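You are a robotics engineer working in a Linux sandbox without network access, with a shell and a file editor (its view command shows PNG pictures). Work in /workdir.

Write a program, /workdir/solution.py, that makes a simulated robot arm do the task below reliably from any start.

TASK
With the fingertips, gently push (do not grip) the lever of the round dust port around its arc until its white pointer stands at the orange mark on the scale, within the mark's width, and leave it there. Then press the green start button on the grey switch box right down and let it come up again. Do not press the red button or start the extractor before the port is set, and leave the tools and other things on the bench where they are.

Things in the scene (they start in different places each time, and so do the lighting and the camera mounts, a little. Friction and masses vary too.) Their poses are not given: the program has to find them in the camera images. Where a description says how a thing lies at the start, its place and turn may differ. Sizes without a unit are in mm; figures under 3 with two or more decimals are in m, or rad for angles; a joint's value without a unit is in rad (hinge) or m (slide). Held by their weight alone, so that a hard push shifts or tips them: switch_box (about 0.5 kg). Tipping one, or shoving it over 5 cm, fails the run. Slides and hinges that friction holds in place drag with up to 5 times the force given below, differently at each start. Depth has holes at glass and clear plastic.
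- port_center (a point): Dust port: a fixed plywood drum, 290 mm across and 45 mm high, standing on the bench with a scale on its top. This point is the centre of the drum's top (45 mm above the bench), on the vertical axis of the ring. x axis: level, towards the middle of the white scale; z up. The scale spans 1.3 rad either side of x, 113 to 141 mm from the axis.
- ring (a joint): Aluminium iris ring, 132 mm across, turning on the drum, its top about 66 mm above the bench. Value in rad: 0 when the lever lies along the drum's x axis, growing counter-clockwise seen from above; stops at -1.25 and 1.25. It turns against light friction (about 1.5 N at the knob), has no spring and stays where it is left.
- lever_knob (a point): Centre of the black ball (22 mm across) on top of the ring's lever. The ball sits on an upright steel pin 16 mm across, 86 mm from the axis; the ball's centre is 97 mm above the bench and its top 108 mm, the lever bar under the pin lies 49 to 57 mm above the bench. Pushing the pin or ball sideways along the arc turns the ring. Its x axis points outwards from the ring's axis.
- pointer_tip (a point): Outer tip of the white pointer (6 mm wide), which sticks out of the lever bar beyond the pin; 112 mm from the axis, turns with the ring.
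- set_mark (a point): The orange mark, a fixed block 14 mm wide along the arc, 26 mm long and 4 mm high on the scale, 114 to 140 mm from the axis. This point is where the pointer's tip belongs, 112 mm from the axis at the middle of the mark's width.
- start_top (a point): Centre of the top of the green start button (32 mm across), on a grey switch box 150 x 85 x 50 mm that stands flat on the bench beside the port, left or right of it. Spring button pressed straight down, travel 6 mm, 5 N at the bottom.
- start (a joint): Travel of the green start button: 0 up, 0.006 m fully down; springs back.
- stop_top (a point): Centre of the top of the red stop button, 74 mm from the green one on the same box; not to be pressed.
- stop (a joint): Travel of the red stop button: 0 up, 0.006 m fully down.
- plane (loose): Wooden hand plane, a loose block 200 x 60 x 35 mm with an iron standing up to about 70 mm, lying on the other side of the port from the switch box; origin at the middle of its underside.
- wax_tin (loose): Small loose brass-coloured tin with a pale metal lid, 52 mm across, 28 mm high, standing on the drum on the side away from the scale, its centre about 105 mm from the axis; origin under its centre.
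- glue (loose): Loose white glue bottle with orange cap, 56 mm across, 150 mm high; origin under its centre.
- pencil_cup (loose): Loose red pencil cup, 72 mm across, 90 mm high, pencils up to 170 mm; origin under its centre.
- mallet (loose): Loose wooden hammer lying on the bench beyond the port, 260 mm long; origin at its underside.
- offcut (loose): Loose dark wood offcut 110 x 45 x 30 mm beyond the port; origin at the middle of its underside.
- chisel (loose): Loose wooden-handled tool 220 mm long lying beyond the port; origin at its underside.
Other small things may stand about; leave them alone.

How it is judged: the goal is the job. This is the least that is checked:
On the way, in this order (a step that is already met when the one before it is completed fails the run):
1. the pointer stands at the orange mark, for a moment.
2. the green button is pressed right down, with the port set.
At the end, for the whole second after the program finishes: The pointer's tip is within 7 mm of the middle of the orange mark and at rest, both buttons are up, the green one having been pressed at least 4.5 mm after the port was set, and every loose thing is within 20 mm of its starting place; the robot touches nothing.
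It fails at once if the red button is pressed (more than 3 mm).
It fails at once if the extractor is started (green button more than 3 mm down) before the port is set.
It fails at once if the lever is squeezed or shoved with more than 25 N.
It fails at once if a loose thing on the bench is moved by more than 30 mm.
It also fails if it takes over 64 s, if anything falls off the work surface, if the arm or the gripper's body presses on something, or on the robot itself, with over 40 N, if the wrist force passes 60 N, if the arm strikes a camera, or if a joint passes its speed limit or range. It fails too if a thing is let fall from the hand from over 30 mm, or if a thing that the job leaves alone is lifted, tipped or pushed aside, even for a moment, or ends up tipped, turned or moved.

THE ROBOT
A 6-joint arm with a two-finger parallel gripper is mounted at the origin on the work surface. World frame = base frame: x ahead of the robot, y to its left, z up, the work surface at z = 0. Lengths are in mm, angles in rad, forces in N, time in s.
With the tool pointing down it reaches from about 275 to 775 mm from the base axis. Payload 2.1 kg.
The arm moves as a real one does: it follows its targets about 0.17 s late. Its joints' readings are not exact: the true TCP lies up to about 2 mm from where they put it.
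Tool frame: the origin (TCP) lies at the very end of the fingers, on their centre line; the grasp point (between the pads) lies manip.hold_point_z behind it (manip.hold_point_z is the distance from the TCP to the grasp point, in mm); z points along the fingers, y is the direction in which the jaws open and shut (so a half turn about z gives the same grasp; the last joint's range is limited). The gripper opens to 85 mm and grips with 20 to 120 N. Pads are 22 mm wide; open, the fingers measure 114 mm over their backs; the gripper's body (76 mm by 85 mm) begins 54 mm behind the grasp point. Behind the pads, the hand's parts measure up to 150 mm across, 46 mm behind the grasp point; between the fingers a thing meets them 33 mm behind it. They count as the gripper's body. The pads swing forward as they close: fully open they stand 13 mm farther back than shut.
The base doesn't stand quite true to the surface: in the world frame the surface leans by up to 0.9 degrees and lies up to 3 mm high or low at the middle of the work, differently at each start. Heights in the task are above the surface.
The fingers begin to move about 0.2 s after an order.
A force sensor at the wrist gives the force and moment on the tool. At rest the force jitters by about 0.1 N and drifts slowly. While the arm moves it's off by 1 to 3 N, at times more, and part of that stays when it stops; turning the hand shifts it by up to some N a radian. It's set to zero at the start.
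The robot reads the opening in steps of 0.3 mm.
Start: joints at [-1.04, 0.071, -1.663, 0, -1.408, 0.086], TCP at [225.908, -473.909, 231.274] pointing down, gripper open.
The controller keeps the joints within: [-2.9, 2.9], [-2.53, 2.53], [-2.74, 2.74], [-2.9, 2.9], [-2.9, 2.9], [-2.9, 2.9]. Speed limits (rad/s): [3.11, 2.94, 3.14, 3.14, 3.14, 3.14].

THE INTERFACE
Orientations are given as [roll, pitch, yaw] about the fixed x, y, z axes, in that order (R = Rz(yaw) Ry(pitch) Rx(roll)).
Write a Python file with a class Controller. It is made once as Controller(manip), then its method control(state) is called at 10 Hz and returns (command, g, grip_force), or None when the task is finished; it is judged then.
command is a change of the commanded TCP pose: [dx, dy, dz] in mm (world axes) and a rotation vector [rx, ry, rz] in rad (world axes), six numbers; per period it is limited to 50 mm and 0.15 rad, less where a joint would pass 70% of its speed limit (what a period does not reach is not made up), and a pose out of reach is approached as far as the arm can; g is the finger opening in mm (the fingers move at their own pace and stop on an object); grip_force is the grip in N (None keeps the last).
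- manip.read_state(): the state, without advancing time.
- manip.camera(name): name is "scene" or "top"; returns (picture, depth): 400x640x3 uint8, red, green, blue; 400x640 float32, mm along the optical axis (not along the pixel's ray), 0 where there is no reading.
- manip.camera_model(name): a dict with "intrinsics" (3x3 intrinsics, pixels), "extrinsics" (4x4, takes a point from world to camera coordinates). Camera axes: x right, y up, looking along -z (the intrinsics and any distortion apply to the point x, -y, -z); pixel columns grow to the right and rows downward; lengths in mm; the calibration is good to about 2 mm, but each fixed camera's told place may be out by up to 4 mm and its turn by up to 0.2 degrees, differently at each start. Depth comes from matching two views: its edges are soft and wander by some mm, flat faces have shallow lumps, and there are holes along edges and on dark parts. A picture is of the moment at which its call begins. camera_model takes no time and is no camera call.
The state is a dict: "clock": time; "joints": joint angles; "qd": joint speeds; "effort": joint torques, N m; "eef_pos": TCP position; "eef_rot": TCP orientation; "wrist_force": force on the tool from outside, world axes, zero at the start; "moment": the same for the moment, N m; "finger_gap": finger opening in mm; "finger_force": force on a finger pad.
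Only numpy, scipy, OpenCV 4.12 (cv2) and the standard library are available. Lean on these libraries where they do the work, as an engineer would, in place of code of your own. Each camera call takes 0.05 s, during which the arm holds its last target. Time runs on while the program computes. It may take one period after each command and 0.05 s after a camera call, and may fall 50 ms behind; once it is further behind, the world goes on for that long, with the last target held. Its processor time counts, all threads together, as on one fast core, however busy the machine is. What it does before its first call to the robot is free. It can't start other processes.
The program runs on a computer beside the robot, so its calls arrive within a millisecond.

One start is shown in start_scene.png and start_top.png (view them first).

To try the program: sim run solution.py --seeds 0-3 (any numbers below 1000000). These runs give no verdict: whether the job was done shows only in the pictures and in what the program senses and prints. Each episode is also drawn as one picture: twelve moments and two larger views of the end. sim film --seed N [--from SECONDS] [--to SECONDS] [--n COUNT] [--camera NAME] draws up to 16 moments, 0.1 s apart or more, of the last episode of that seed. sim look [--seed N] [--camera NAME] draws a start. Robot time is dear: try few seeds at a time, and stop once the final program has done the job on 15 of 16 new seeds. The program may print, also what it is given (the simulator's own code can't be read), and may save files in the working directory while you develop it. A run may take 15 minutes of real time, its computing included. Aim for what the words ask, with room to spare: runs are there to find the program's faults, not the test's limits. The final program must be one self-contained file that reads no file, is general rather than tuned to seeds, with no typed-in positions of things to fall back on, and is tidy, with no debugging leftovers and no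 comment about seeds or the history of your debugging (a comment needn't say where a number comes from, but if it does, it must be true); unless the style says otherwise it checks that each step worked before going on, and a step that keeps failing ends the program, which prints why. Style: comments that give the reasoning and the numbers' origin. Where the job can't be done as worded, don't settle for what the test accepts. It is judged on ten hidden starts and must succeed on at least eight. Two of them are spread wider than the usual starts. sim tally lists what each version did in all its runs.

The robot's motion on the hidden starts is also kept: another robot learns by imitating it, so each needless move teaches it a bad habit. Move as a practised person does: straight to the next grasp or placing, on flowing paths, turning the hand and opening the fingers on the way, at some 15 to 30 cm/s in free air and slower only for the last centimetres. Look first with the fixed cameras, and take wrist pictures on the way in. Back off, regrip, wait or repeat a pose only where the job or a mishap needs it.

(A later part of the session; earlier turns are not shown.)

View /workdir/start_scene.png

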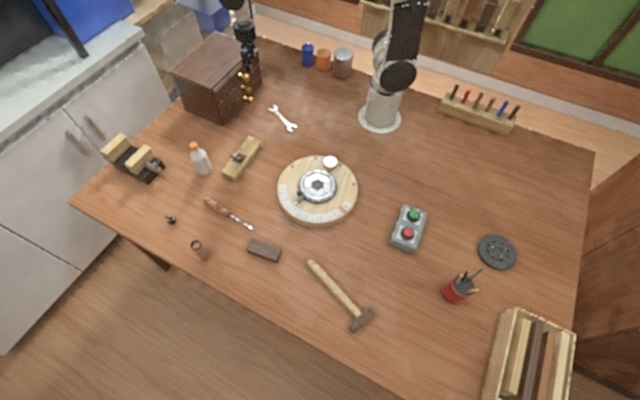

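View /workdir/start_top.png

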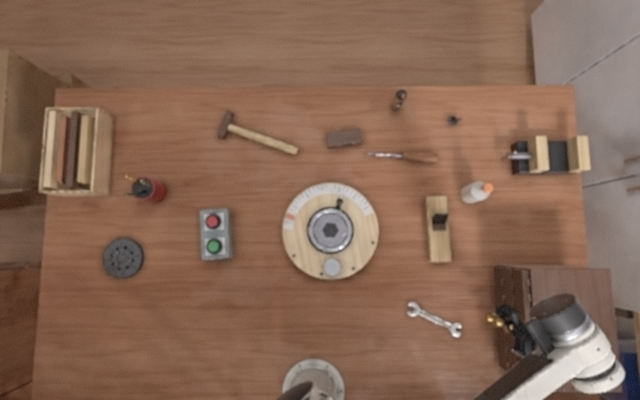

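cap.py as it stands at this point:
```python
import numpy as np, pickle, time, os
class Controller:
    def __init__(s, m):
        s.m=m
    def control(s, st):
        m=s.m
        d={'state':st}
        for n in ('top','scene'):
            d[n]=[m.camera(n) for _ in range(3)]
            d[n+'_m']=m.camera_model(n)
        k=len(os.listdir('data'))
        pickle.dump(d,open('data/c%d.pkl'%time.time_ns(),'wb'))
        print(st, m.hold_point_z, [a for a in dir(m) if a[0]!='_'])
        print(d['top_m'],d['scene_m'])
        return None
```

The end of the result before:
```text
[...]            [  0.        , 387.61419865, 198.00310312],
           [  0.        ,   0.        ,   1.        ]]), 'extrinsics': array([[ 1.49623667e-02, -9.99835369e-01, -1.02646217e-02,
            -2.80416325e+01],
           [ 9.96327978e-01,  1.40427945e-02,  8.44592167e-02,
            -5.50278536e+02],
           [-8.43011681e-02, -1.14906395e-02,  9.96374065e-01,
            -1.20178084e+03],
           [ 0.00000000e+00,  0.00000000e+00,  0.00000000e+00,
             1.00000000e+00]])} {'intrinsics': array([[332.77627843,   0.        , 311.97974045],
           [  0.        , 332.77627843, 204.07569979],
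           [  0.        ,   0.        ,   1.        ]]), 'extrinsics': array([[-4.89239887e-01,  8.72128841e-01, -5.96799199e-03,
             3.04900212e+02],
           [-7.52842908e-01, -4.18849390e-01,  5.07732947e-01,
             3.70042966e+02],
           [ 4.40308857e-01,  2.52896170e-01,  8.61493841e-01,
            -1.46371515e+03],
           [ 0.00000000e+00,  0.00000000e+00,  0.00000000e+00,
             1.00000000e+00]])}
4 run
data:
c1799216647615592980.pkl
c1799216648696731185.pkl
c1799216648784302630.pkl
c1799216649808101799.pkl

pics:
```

```bash
cd /workdir; cat > view.py <<'E'
import numpy as np, cv2, pickle, glob
def cloud(dep,m):
    K=m['intrinsics'];E=m['extrinsics']
    v,u=np.mgrid[:400,:640]
    P=np.stack([(u-K[0,2])/K[0,0]*dep,-(v-K[1,2])/K[1,1]*dep,-dep],-1)
    return (P-E[:3,3])@E[:3,:3]
def proj(P,m):
    K=m['intrinsics'];E=m['extrinsics']
    c=P@E[:3,:3].T+E[:3,3]
    return np.stack([K[0,2]+K[0,0]*c[...,0]/-c[...,2],K[1,2]+K[1,1]*c[...,1]/c[...,2]],-1)
if __name__=='__main__':
  for i,f in enumerate(sorted(glob.glob('data/c*.pkl'))):
    d=pickle.load(open(f,'rb'))
    rows=[]
    for n in('top','scene'):
        m=d[n+'_m'];im,dep=d[n][0]
        print(n,-m['extrinsics'][:3,:3].T@m['extrinsics'][:3,3], np.std(d[n][0][0].astype(float)-d[n][1][0]), np.median(abs(dep-d[n][1][1])))
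        xs,ys=np.meshgrid(np.arange(750,300,-1.),np.arange(480,-480,-1.),indexing='ij')
        uv=proj(np.stack([xs,ys,xs*0+45],-1),m).astype(np.float32)
        a=cv2.remap(im[...,::-1],uv[...,0],uv[...,1],cv2.INTER_CUBIC)
        z=cloud(dep,m)[...,2]
        zc=cv2.applyColorMap(np.clip((z+10)*2,0,255).astype(np.uint8),cv2.COLORMAP_TURBO);zc[dep==0]=0
        b=cv2.remap(zc,uv[...,0],uv[...,1],cv2.INTER_NEAREST)
        rows.append(np.hstack([a,b]))
    cv2.imwrite('pics/v%d.png'%i,np.vstack(rows))
E
python3 view.py
```

View /workdir/pics/v0.png

View /workdir/pics/v2.png

```text
top [ 433.56013345  -37.73391247 1213.21685971] 2.257581152299665 3.0323486
scene [1069.01416446  253.40391137 1071.45619902] 3.207004908137763 3.430359
top [ 455.80934012    3.60046061 1216.70019886] 2.2064993906533887 3.0194092
scene [1095.26280171  260.95448458 1066.92588334] 3.1179436620179586 3.4643555
top [ 439.19755353  -27.62597054 1234.5013846 ] 2.2371039514874305 3.1396484
scene [1098.9613697   230.93496573 1075.99174514] 3.0927224649081664 3.439087
top [ 447.36594222  -34.11879798 1243.6115186 ] 2.212604006053293 3.1169434
scene [1072.2403131   259.24795737 1074.91822396] 3.0848271584205547 3.4229126
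```

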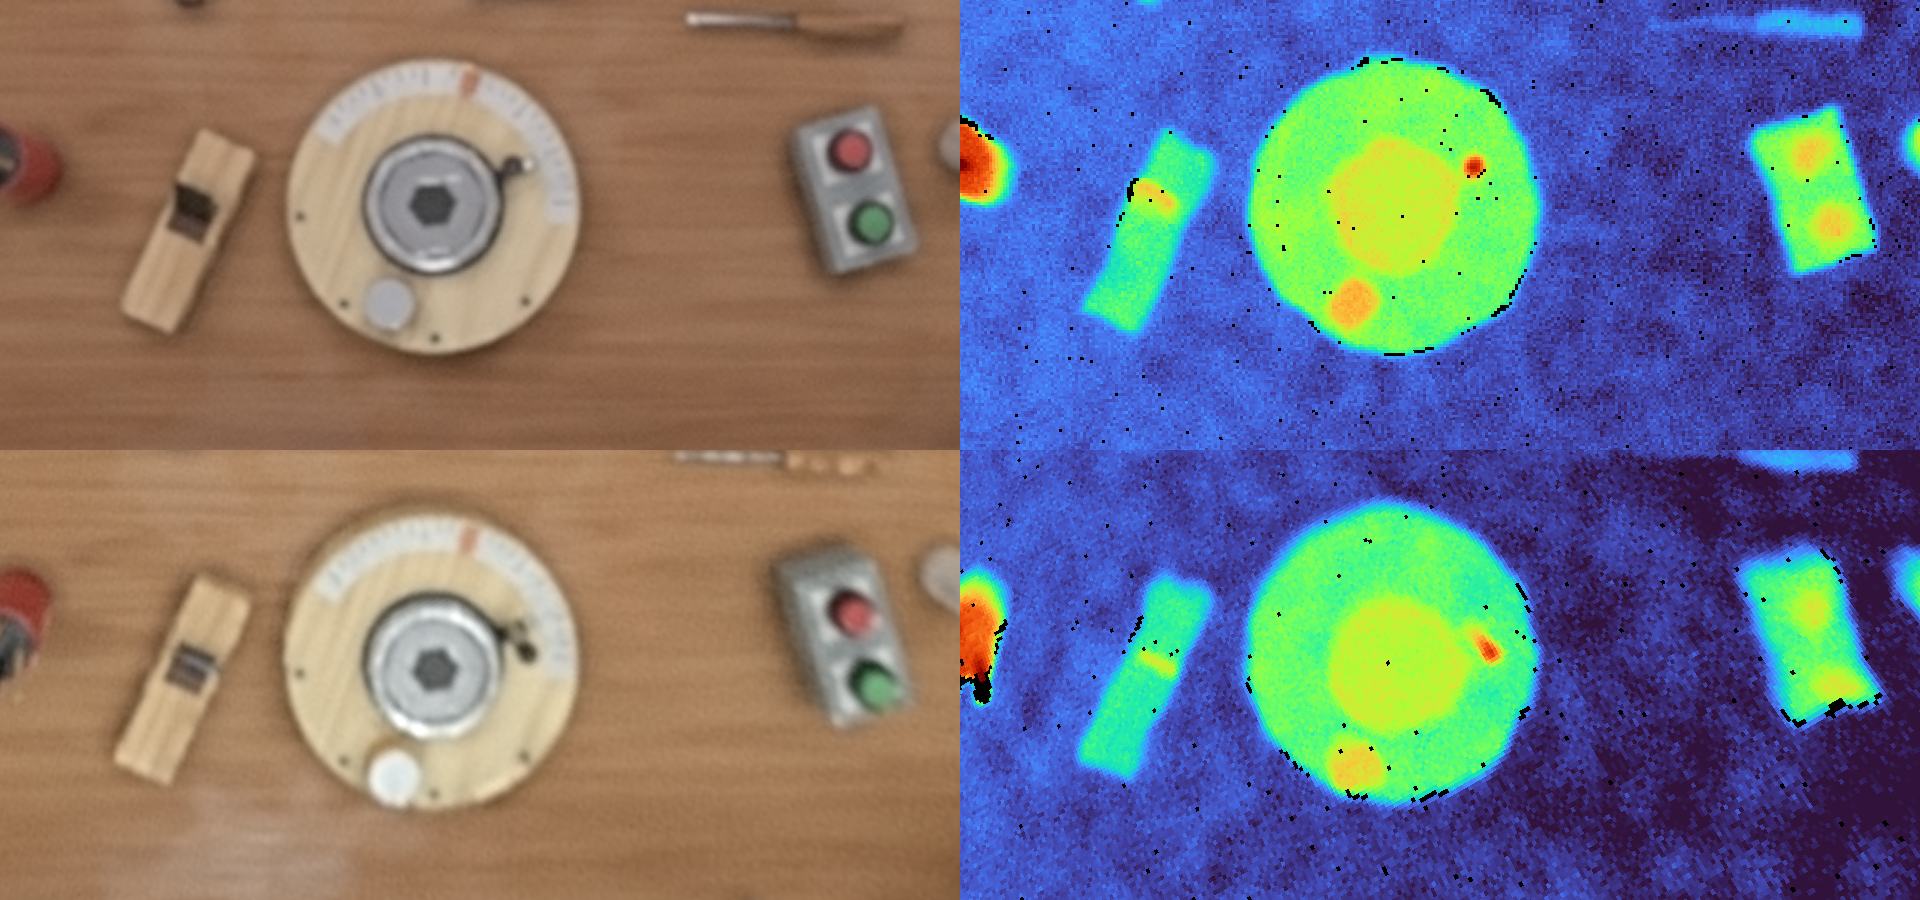

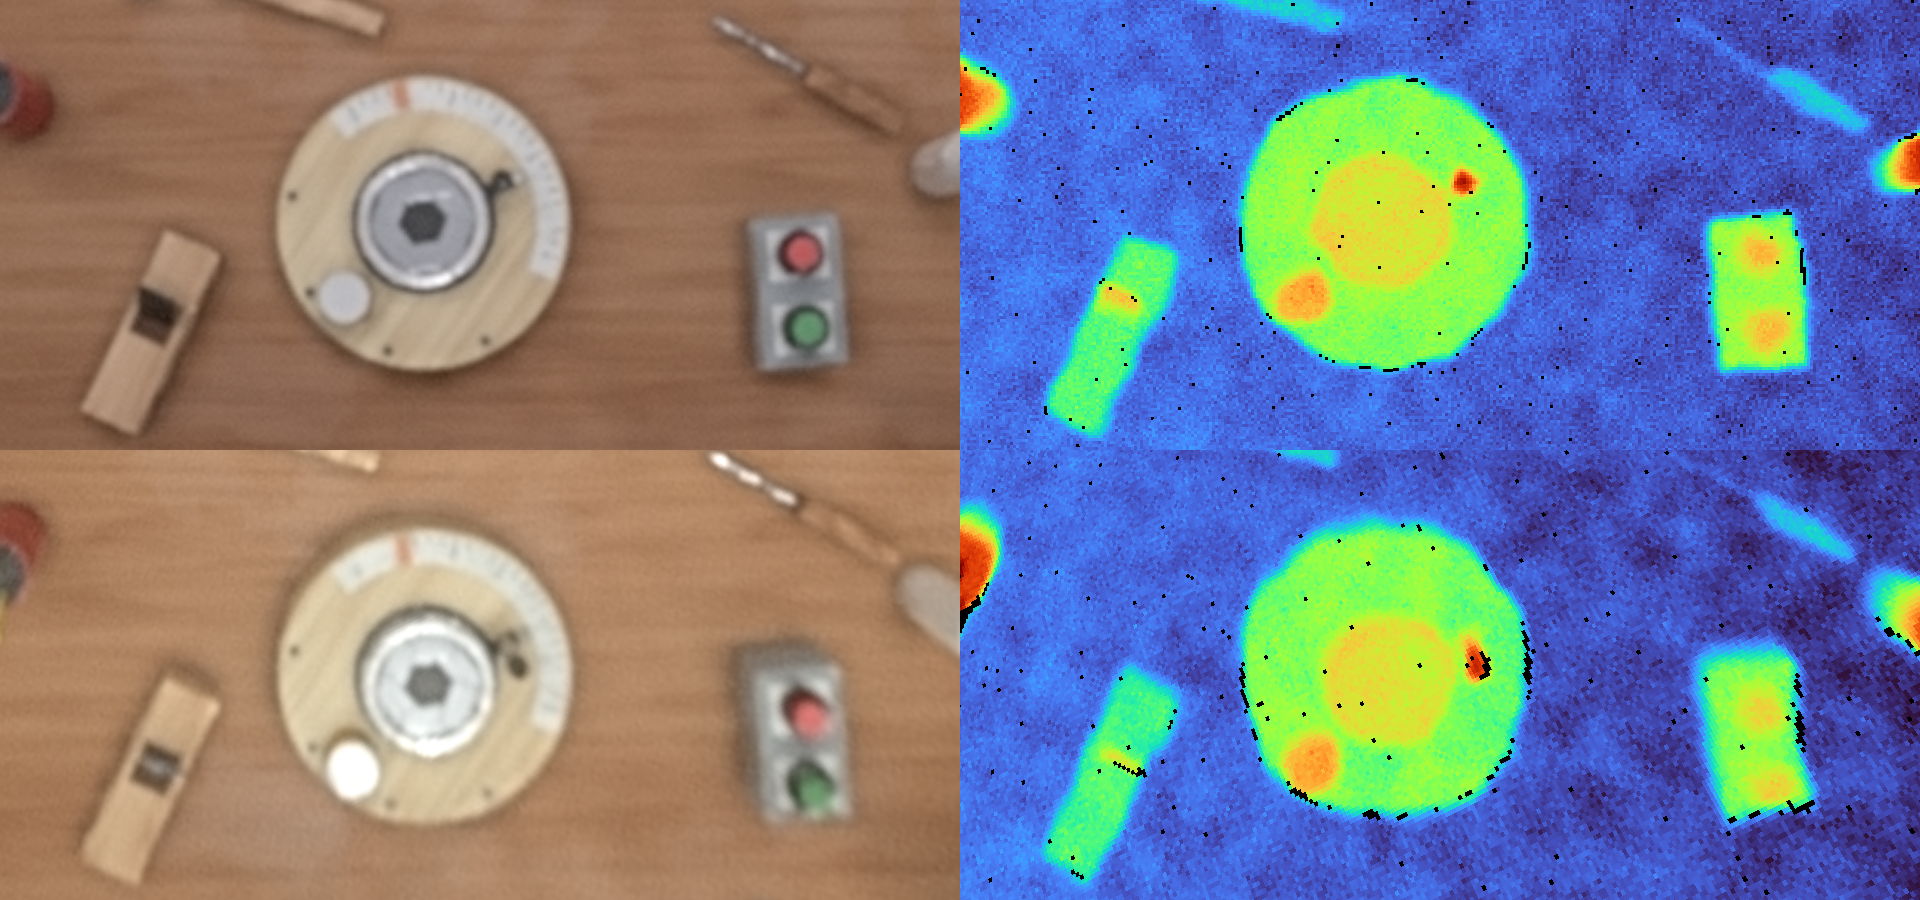

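```bash
cd /workdir; sed -i '/print(/d' cap.py; sim run cap.py --seeds 4-11 | grep -c ran; cat > v2.py <<'E'
from view import *
fs=sorted(glob.glob('data/c*.pkl'))
t=[];z=[]
for f in fs:
    d=pickle.load(open(f,'rb'))
    im=np.mean([a[0] for a in d['top']],0).astype(np.uint8)[...,::-1]
    t.append(im)
cv2.imwrite('pics/all.png',np.vstack([np.hstack(t[i:i+3]) for i in range(0,12,3)]))
d=pickle.load(open(fs[0],'rb'))
a=np.mean([a[0] for a in d['top']],0).astype(np.uint8)[...,::-1]
b=np.mean([a[0] for a in d['scene']],0).astype(np.uint8)[...,::-1]
c=[a[160:290,230:360],b[120:250,260:390],a[270:400,450:580],b[0:130,180:310]]
c=[cv2.resize(x,None,fx=6,fy=6,interpolation=cv2.INTER_CUBIC) for x in c]
cv2.imwrite('pics/z.png',np.vstack([np.hstack(c[:2]),np.hstack(c[2:])]))
E
python3 v2.py
```

View /workdir/pics/all.png

View /workdir/pics/z.png

```text
8
```

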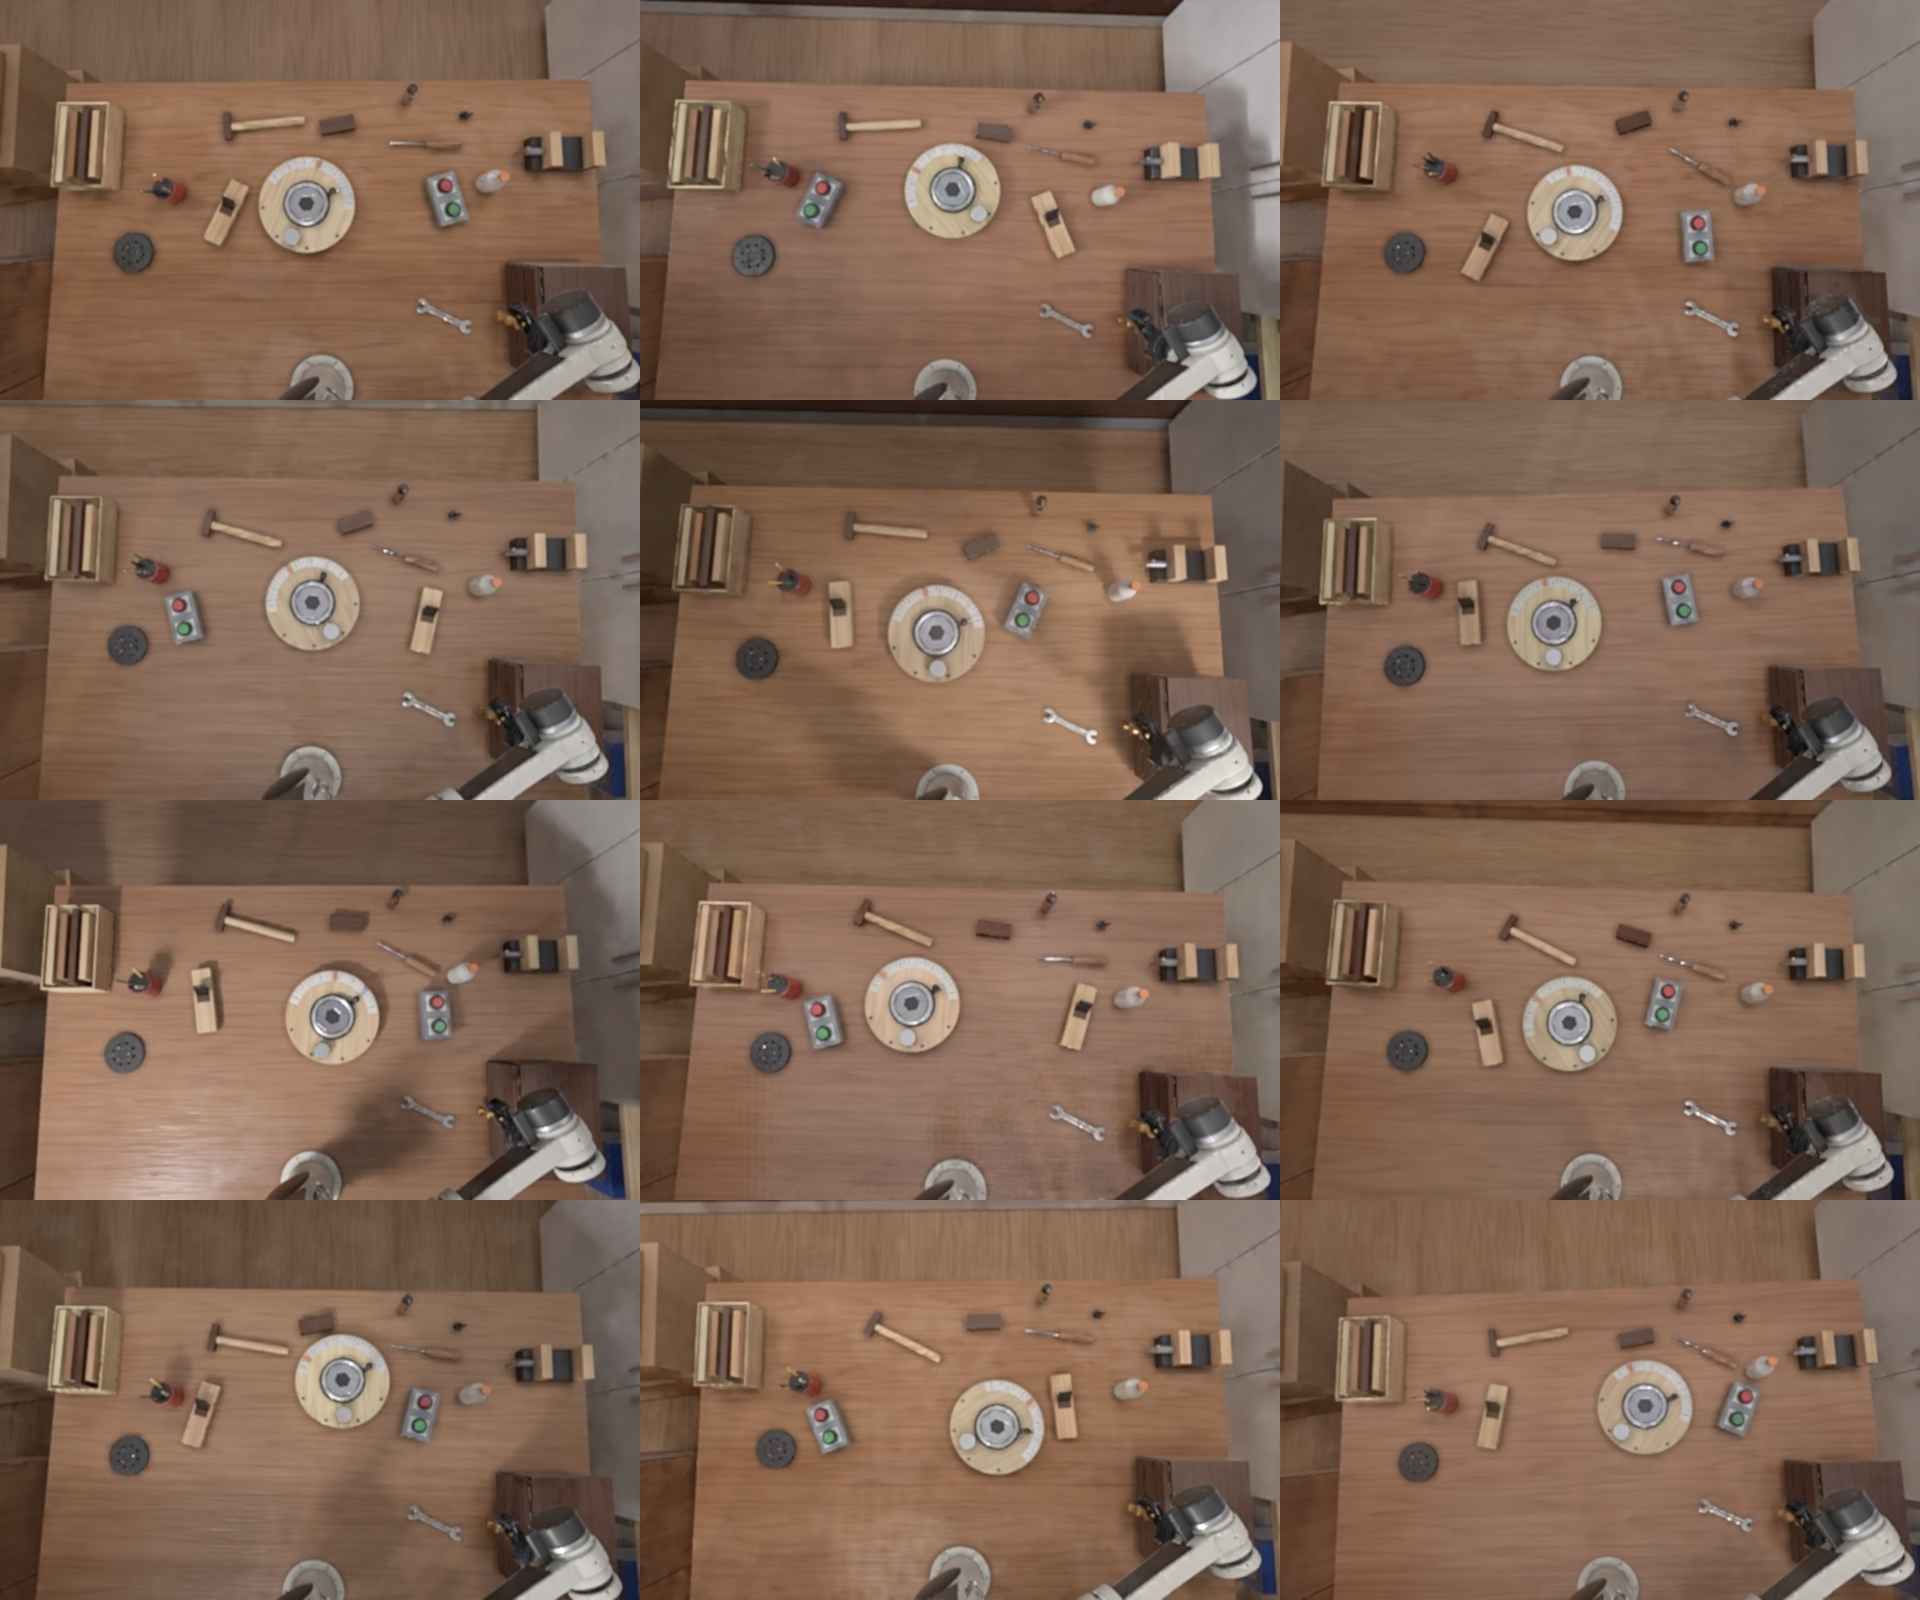

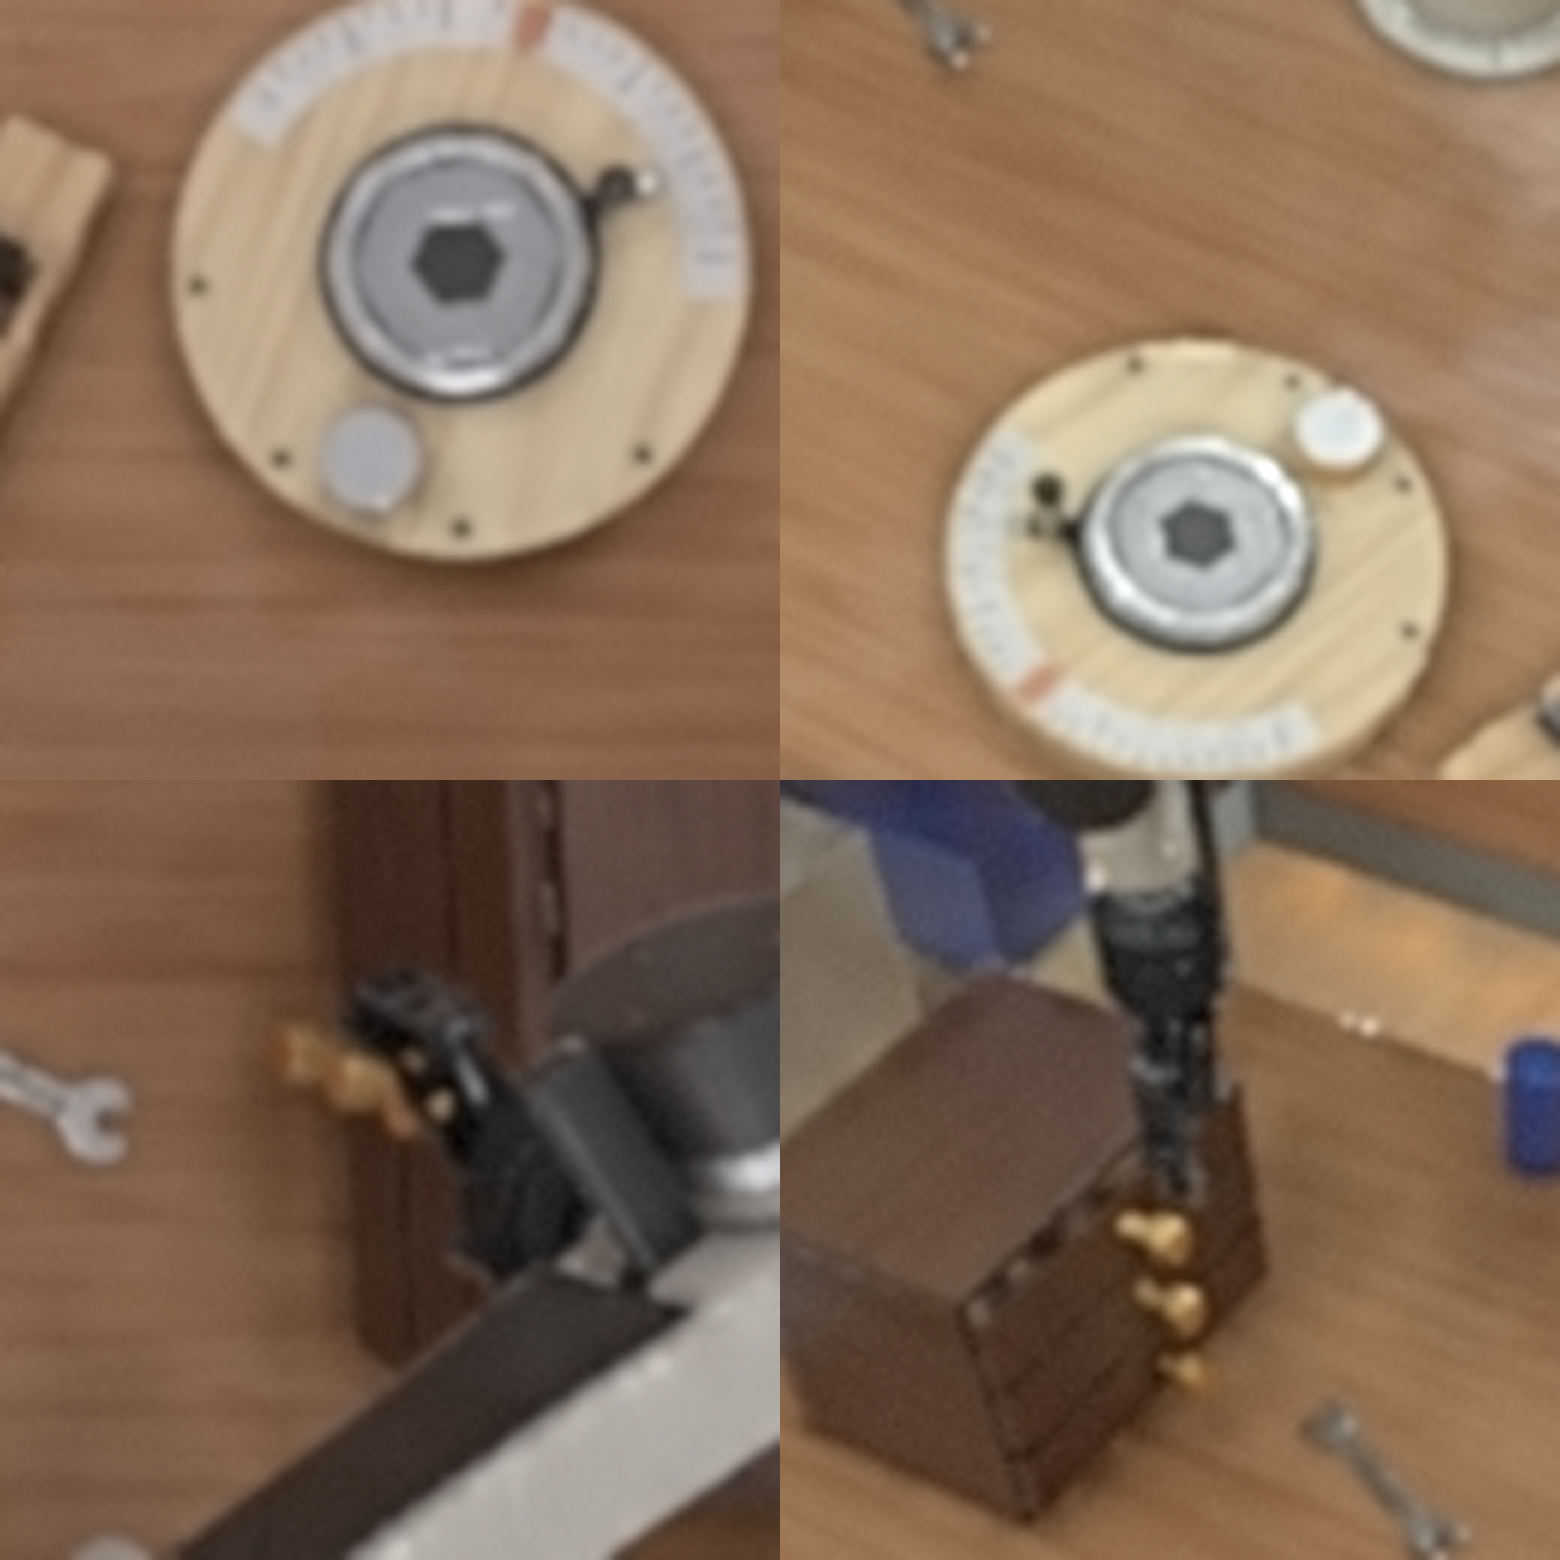

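```bash
cd /workdir; cat > per.py <<'E'
import numpy as np, cv2
from scipy import ndimage, optimize
def unit(a): return np.stack([np.cos(a),np.sin(a)],-1)
def wrap(a): return (a+np.pi)%(2*np.pi)-np.pi
class View:
    def __init__(s,model,shots):
        s.K=model['intrinsics'];E=model['extrinsics'];s.R=E[:3,:3];s.t=E[:3,3];s.eye=-s.R.T@s.t
        s.rgb=np.mean([a for a,_ in shots],0).astype(np.float32)
        d=np.array([b for _,b in shots]);n=(d>0).sum(0);dep=d.sum(0)/np.maximum(n,1)
        v,u=np.mgrid[:400,:640]
        s.cloud=s.eye+s.rays(u,v)*dep[...,None]; s.valid=n>0
        P=s.cloud[::3,::3][s.valid[::3,::3]]
        P=P[(P[:,0]>200)&(P[:,0]<800)&(abs(P[:,1])<450)]
        A=np.c_[P[:,:2],np.ones(len(P))];k=abs(P[:,2])<22
        for tol in (10,6,5):
            s.plane=np.linalg.lstsq(A[k],P[k,2],rcond=None)[0];k=abs(A@s.plane-P[:,2])<tol
        s.height=np.where(s.valid,s.cloud[...,2]-s.bench(s.cloud[...,:2]),np.nan)
    def rays(s,u,v):
        K=s.K;return np.stack([(u-K[0,2])/K[0,0],(K[1,2]-v)/K[1,1],-np.ones_like(u,float)],-1)@s.R
    def bench(s,xy): return xy@s.plane[:2]+s.plane[2]
    def point(s,xy,h):
        n=np.r_[-s.plane[:2],1]
        return np.concatenate([xy,s.bench(xy)[...,None]],-1)+np.asarray(h)[...,None]*n
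    def pix(s,P):
        c=P@s.R.T+s.t;K=s.K
        return np.stack([K[0,2]-K[0,0]*c[...,0]/c[...,2],K[1,2]+K[1,1]*c[...,1]/c[...,2]],-1)
    def sample(s,img,xy,h):
        uv=s.pix(s.point(xy,h)).astype(np.float32)
        return cv2.remap(img,uv[...,0],uv[...,1],cv2.INTER_LINEAR)
def find_drum(v):
    xy=np.stack(np.meshgrid(np.arange(150,950,5.),np.arange(-550,550,5.),indexing='ij'),-1)
    h=v.sample(np.nan_to_num(v.height,nan=45).astype(np.float32),xy,45.)
    m=((h>30)&(h<80)).astype(np.float32)
    r=np.hypot(*np.mgrid[-34:35,-34:35])*5
    k=(r<138)/(r<138).sum()-0.5*((r>153)&(r<170))/((r>153)&(r<170)).sum()
    sc=cv2.filter2D(m,-1,k);i=np.unravel_index(sc.argmax(),sc.shape)
    c=xy[i]
    a=np.linspace(0,2*np.pi,180,endpoint=False);rr=np.arange(133,158,.5)
    g=v.rgb[...,1].copy()
    for it in range(3):
        p=v.sample(g,c+rr[None,:,None]*unit(a)[:,None],45.)
        d=-ndimage.gaussian_filter1d(p,3,axis=1,order=1,mode='nearest')
        e=rr[d.argmax(1)]
        A=np.c_[unit(a),np.ones(len(a))]
        f=optimize.least_squares(lambda q:A@q-e,[0,0,145.],loss='cauchy',f_scale=.7)
        c=c+f.x[:2]
    return c,f.x[2],sc.max(),np.median(abs(f.fun))
def centroid(a,w):
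    i=w.argmax();lab,_=ndimage.label(w>.35*w[i]);k=lab==lab[i];ww=w[k]-.35*w[i];return (a[k]*ww).sum()/ww.sum()
def find_mark(v,c):
    a=np.arange(-np.pi,np.pi,.005);rr=np.arange(119,136,2.)
    p=v.sample(v.rgb,c+rr[None,:,None]*unit(a)[:,None],49.).mean(1)
    w=np.log(p[:,0]/p[:,1]);w=w-np.median(w)*0-ndimage.median_filter(w,81,mode='wrap')
    return centroid(a,w),w.max()
def find_ball(v,c):
    a=np.arange(-np.pi,np.pi,.005)
    off=np.array([(x,y) for x in range(-6,7,3) for y in range(-6,7,3) if x*x+y*y<=45],float)
    xy=c+86*unit(a)[:,None]+off
    h=v.sample(np.nan_to_num(v.height,nan=70).astype(np.float32),xy,97.).mean(1)
    g=v.sample(v.rgb[...,1].copy(),xy,97.).mean(1)
    i=h.argmax();k=abs(a-a[i])<.25
    return a[i],centroid(a[k],(np.median(g)-g)[k]),h[i]
def find_green(v):
    r,g,b=v.rgb.transpose(2,0,1);w=(g-np.maximum(r,b))/(g+10)
    m=(w>.1)&(v.height>35)&(v.height<85)
    lab,n=ndimage.label(m);i=np.bincount(lab.ravel())[1:].argmax()+1
    k=ndimage.binary_dilation(lab==i);vv,uu=np.nonzero(k);ww=np.maximum((g-np.maximum(r,b))[k],0)
    hh=np.nanmedian(v.height[ndimage.binary_erosion(lab==i,iterations=2)])
    return np.array([uu@ww,vv@ww])/ww.sum(),hh,(lab==i).sum()
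if __name__=='__main__':
    import pickle,glob
    np.set_printoptions(precision=1,suppress=True)
    for f in sorted(glob.glob('data/c*.pkl')):
        d=pickle.load(open(f,'rb'))
        for n in('top','scene'):
            v=View(d[n+'_m'],d[n]);c,R,sc,res=find_drum(v);mk,mw=find_mark(v,c);b0,b,bh=find_ball(v,c)
            uv,hh,na=find_green(v);ray=v.rays(*uv);
            s_=optimize.brentq(lambda s:(v.eye+s*ray)[2]-v.bench((v.eye+s*ray)[:2])-64,500,2000)
            rad=np.linalg.norm(v.cloud[...,:2]-c,axis=-1)
            print('%5s'%n,c,'R %.1f sc %.2f res %.2f z %.1f'%(R,sc,res,v.bench(c)),v.plane[:2]*1000,'dh %.1f'%np.nanmedian(v.height[(rad>100)&(rad<130)]),'mark %.3f %.2f ball %.3f %.3f h%.0f  d %.3f'%(mk,mw,b0,b,bh,mk-b),v.eye+s_*ray,'%.1f'%hh,na)
E
python3 per.py
```

```text
  top [543.8  47.2] R 145.7 sc 0.99 res 0.31 z 2.3 [ 3.  11.5] dh 45.5 mark -0.285 0.21 ball -1.182 -1.176 h95  d 0.890 [ 526.2 -388.1   61.2] 71.5 145
scene [537.4  48.3] R 146.9 sc 0.99 res 0.43 z -2.2 [ 1.3 12.5] dh 45.8 mark -0.280 0.18 ball -1.127 -1.081 h89  d 0.801 [ 520.3 -388.1   56.4] 69.3 91
  top [598.8  -7.9] R 144.5 sc 0.99 res 0.25 z 4.2 [-11.8   2.1] dh 45.3 mark 1.088 0.22 ball -0.282 -0.282 h93  d 1.370 [529.5 408.1  69.9] 68.4 137
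scene [602.2 -12.9] R 147.4 sc 0.99 res 0.46 z -9.8 [-10.5  -0.4] dh 45.6 mark 1.084 0.19 ball -0.247 -0.197 h99  d 1.281 [530.5 408.1  54.8] 70.3 133
  top [526.6  56.8] R 145.6 sc 0.99 res 0.42 z 4.8 [-2.6  7.8] dh 45.2 mark 0.175 0.20 ball -1.157 -1.142 h97  d 1.317 [ 422.6 -321.9   66.1] 70.5 134
scene [525.9  56.2] R 146.6 sc 0.99 res 0.57 z 3.3 [-1.4 11.1] dh 45.2 mark 0.175 0.16 ball -1.107 -1.070 h95  d 1.245 [ 421.4 -323.8   63.2] 69.3 58
  top [534.6  -1.2] R 144.9 sc 1.00 res 0.42 z 1.3 [13.   1.5] dh 45.3 mark 0.613 0.20 ball -0.392 -0.391 h92  d 1.005 [448.3 388.9  64.7] 70.3 146
scene [536.7   1.6] R 145.8 sc 0.99 res 0.72 z -2.3 [15.9  2.8] dh 45.2 mark 0.616 0.18 ball -0.407 -0.331 h96  d 0.948 [448.6 390.5  61.4] 69.3 127
  top [480.1  39.5] R 144.1 sc 1.00 res 0.38 z 10.5 [-9.1  0.5] dh 45.1 mark 0.293 0.19 ball -1.187 -1.179 h88  d 1.472 [ 521.7 -215.4   74. ] 69.7 117
scene [483.7  39.7] R 145.1 sc 0.99 res 0.65 z 7.7 [-9.6  3.2] dh 46.3 mark 0.292 0.15 ball -1.217 -1.152 h94  d 1.444 [ 524.2 -216.6   70.5] 68.8 65
  top [515.3 113. ] R 145.0 sc 0.99 res 0.06 z 3.0 [-9.4 -1.5] dh 45.1 mark 0.207 0.23 ball -0.797 -0.822 h93  d 1.028 [ 542.1 -284.2   67.4] 68.6 133
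scene [512.4 112.8] R 146.4 sc 0.99 res 0.50 z 4.6 [-11.9  -2.3] dh 45.2 mark 0.209 0.19 ball -0.797 -0.715 h98  d 0.924 [ 537.9 -287.7   69.2] 70.7 65
  top [506.6 -67.2] R 145.6 sc 0.99 res 0.39 z -4.3 [-1.3 12. ] dh 45.7 mark -0.079 0.23 ball -1.007 -0.949 h93  d 0.870 [ 475.  -395.1   55.8] 68.9 130
scene [504.1 -71.7] R 147.6 sc 0.99 res 0.57 z -7.0 [-1.7 11.2] dh 45.4 mark -0.075 0.18 ball -0.942 -0.888 h93  d 0.814 [ 473.8 -401.9   53.4] 65.7 81
  top [551.8 143.6] R 144.7 sc 0.99 res 0.26 z 9.8 [ 8.4 10.1] dh 45.6 mark 0.830 0.20 ball -1.017 -1.064 h95  d 1.893 [453.8 403.7  75.6] 71.2 150
scene [550.8 147.8] R 146.2 sc 1.00 res 0.35 z 1.4 [ 5.2 13.7] dh 45.1 mark 0.822 0.18 ball -1.042 -0.965 h93  d 1.787 [451.  409.5  68.4] 72.3 127
  top [490.4  75.7] R 145.4 sc 0.99 res 0.42 z -0.8 [-4.9 -2.1] dh 45.6 mark 0.958 0.20 ball -0.492 -0.460 h95  d 1.418 [ 523.2 -209.5   63.7] 69.9 145
scene [497.2  75.4] R 145.8 sc 0.99 res 0.29 z -0.8 [-2.6 -4.3] dh 44.5 mark 0.958 0.15 ball -0.427 -0.397 h98  d 1.355 [ 527.9 -210.1   64.4] 72.0 83
  top [642.  -73.9] R 145.5 sc 0.99 res 0.46 z 2.0 [-10.5  -6.3] dh 45.5 mark 1.027 0.21 ball -1.147 -1.133 h93  d 2.160 [ 506.7 -304.9   68.8] 70.5 154
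scene [637.  -74.7] R 146.8 sc 0.99 res 0.30 z -2.8 [-8.9 -2.7] dh 45.4 mark 1.028 0.20 ball -1.077 -1.050 h97  d 2.078 [ 500.1 -308.    63. ] 67.6 99
  top [ 458.9 -114.7] R 145.6 sc 1.00 res 0.40 z -5.3 [ 3.2 -4.6] dh 45.6 mark -0.937 0.22 ball -1.742 -1.735 h93  d 0.798 [427.9 400.9  56.3] 71.0 139
scene [ 465.2 -117.4] R 145.6 sc 0.99 res 0.59 z 1.8 [ 3.8 -5.2] dh 45.7 mark -0.927 0.15 ball -1.672 -1.696 h92  d 0.769 [432.7 394.7  63. ] 70.7 119
  top [ 542.9 -128.8] R 144.9 sc 1.00 res 0.37 z 1.1 [-13.4   8.9] dh 45.4 mark 0.312 0.21 ball -1.347 -1.325 h92  d 1.638 [ 495.2 -403.2   63.3] 71.6 139
scene [ 547.  -127.1] R 145.8 sc 0.99 res 0.71 z 0.8 [-7.3  6.9] dh 44.9 mark 0.309 0.17 ball -1.317 -1.281 h96  d 1.590 [ 497.4 -402.5   63.2] 68.8 59
```

```bash
cd /workdir; cat > v3.py <<'E'
from per import *
import pickle,glob
rows={'top':[],'scene':[]}
for f in sorted(glob.glob('data/c*.pkl')):
    d=pickle.load(open(f,'rb'))
    for n in('top','scene'):
        v=View(d[n+'_m'],d[n]);c,*_=find_drum(v)
        if n=='top': b=find_ball(v,c)[1]
        r,t=np.meshgrid(np.arange(135,45,-.3),np.arange(48,-48,-.3),indexing='ij')
        xy=c+r[...,None]*unit(b)+t[...,None]*unit(b+np.pi/2)
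        uv=v.pix(v.point(xy,57.)).astype(np.float32)
        im=cv2.remap(v.rgb,uv[...,0],uv[...,1],cv2.INTER_CUBIC).clip(0,255).astype(np.uint8)[...,::-1].copy()
        rows[n].append(im)
cv2.imwrite('pics/z.png',np.vstack([np.hstack(rows[n][i:i+6]) for i in(0,6) for n in rows]))
E
python3 v3.py
```

View /workdir/pics/z.png

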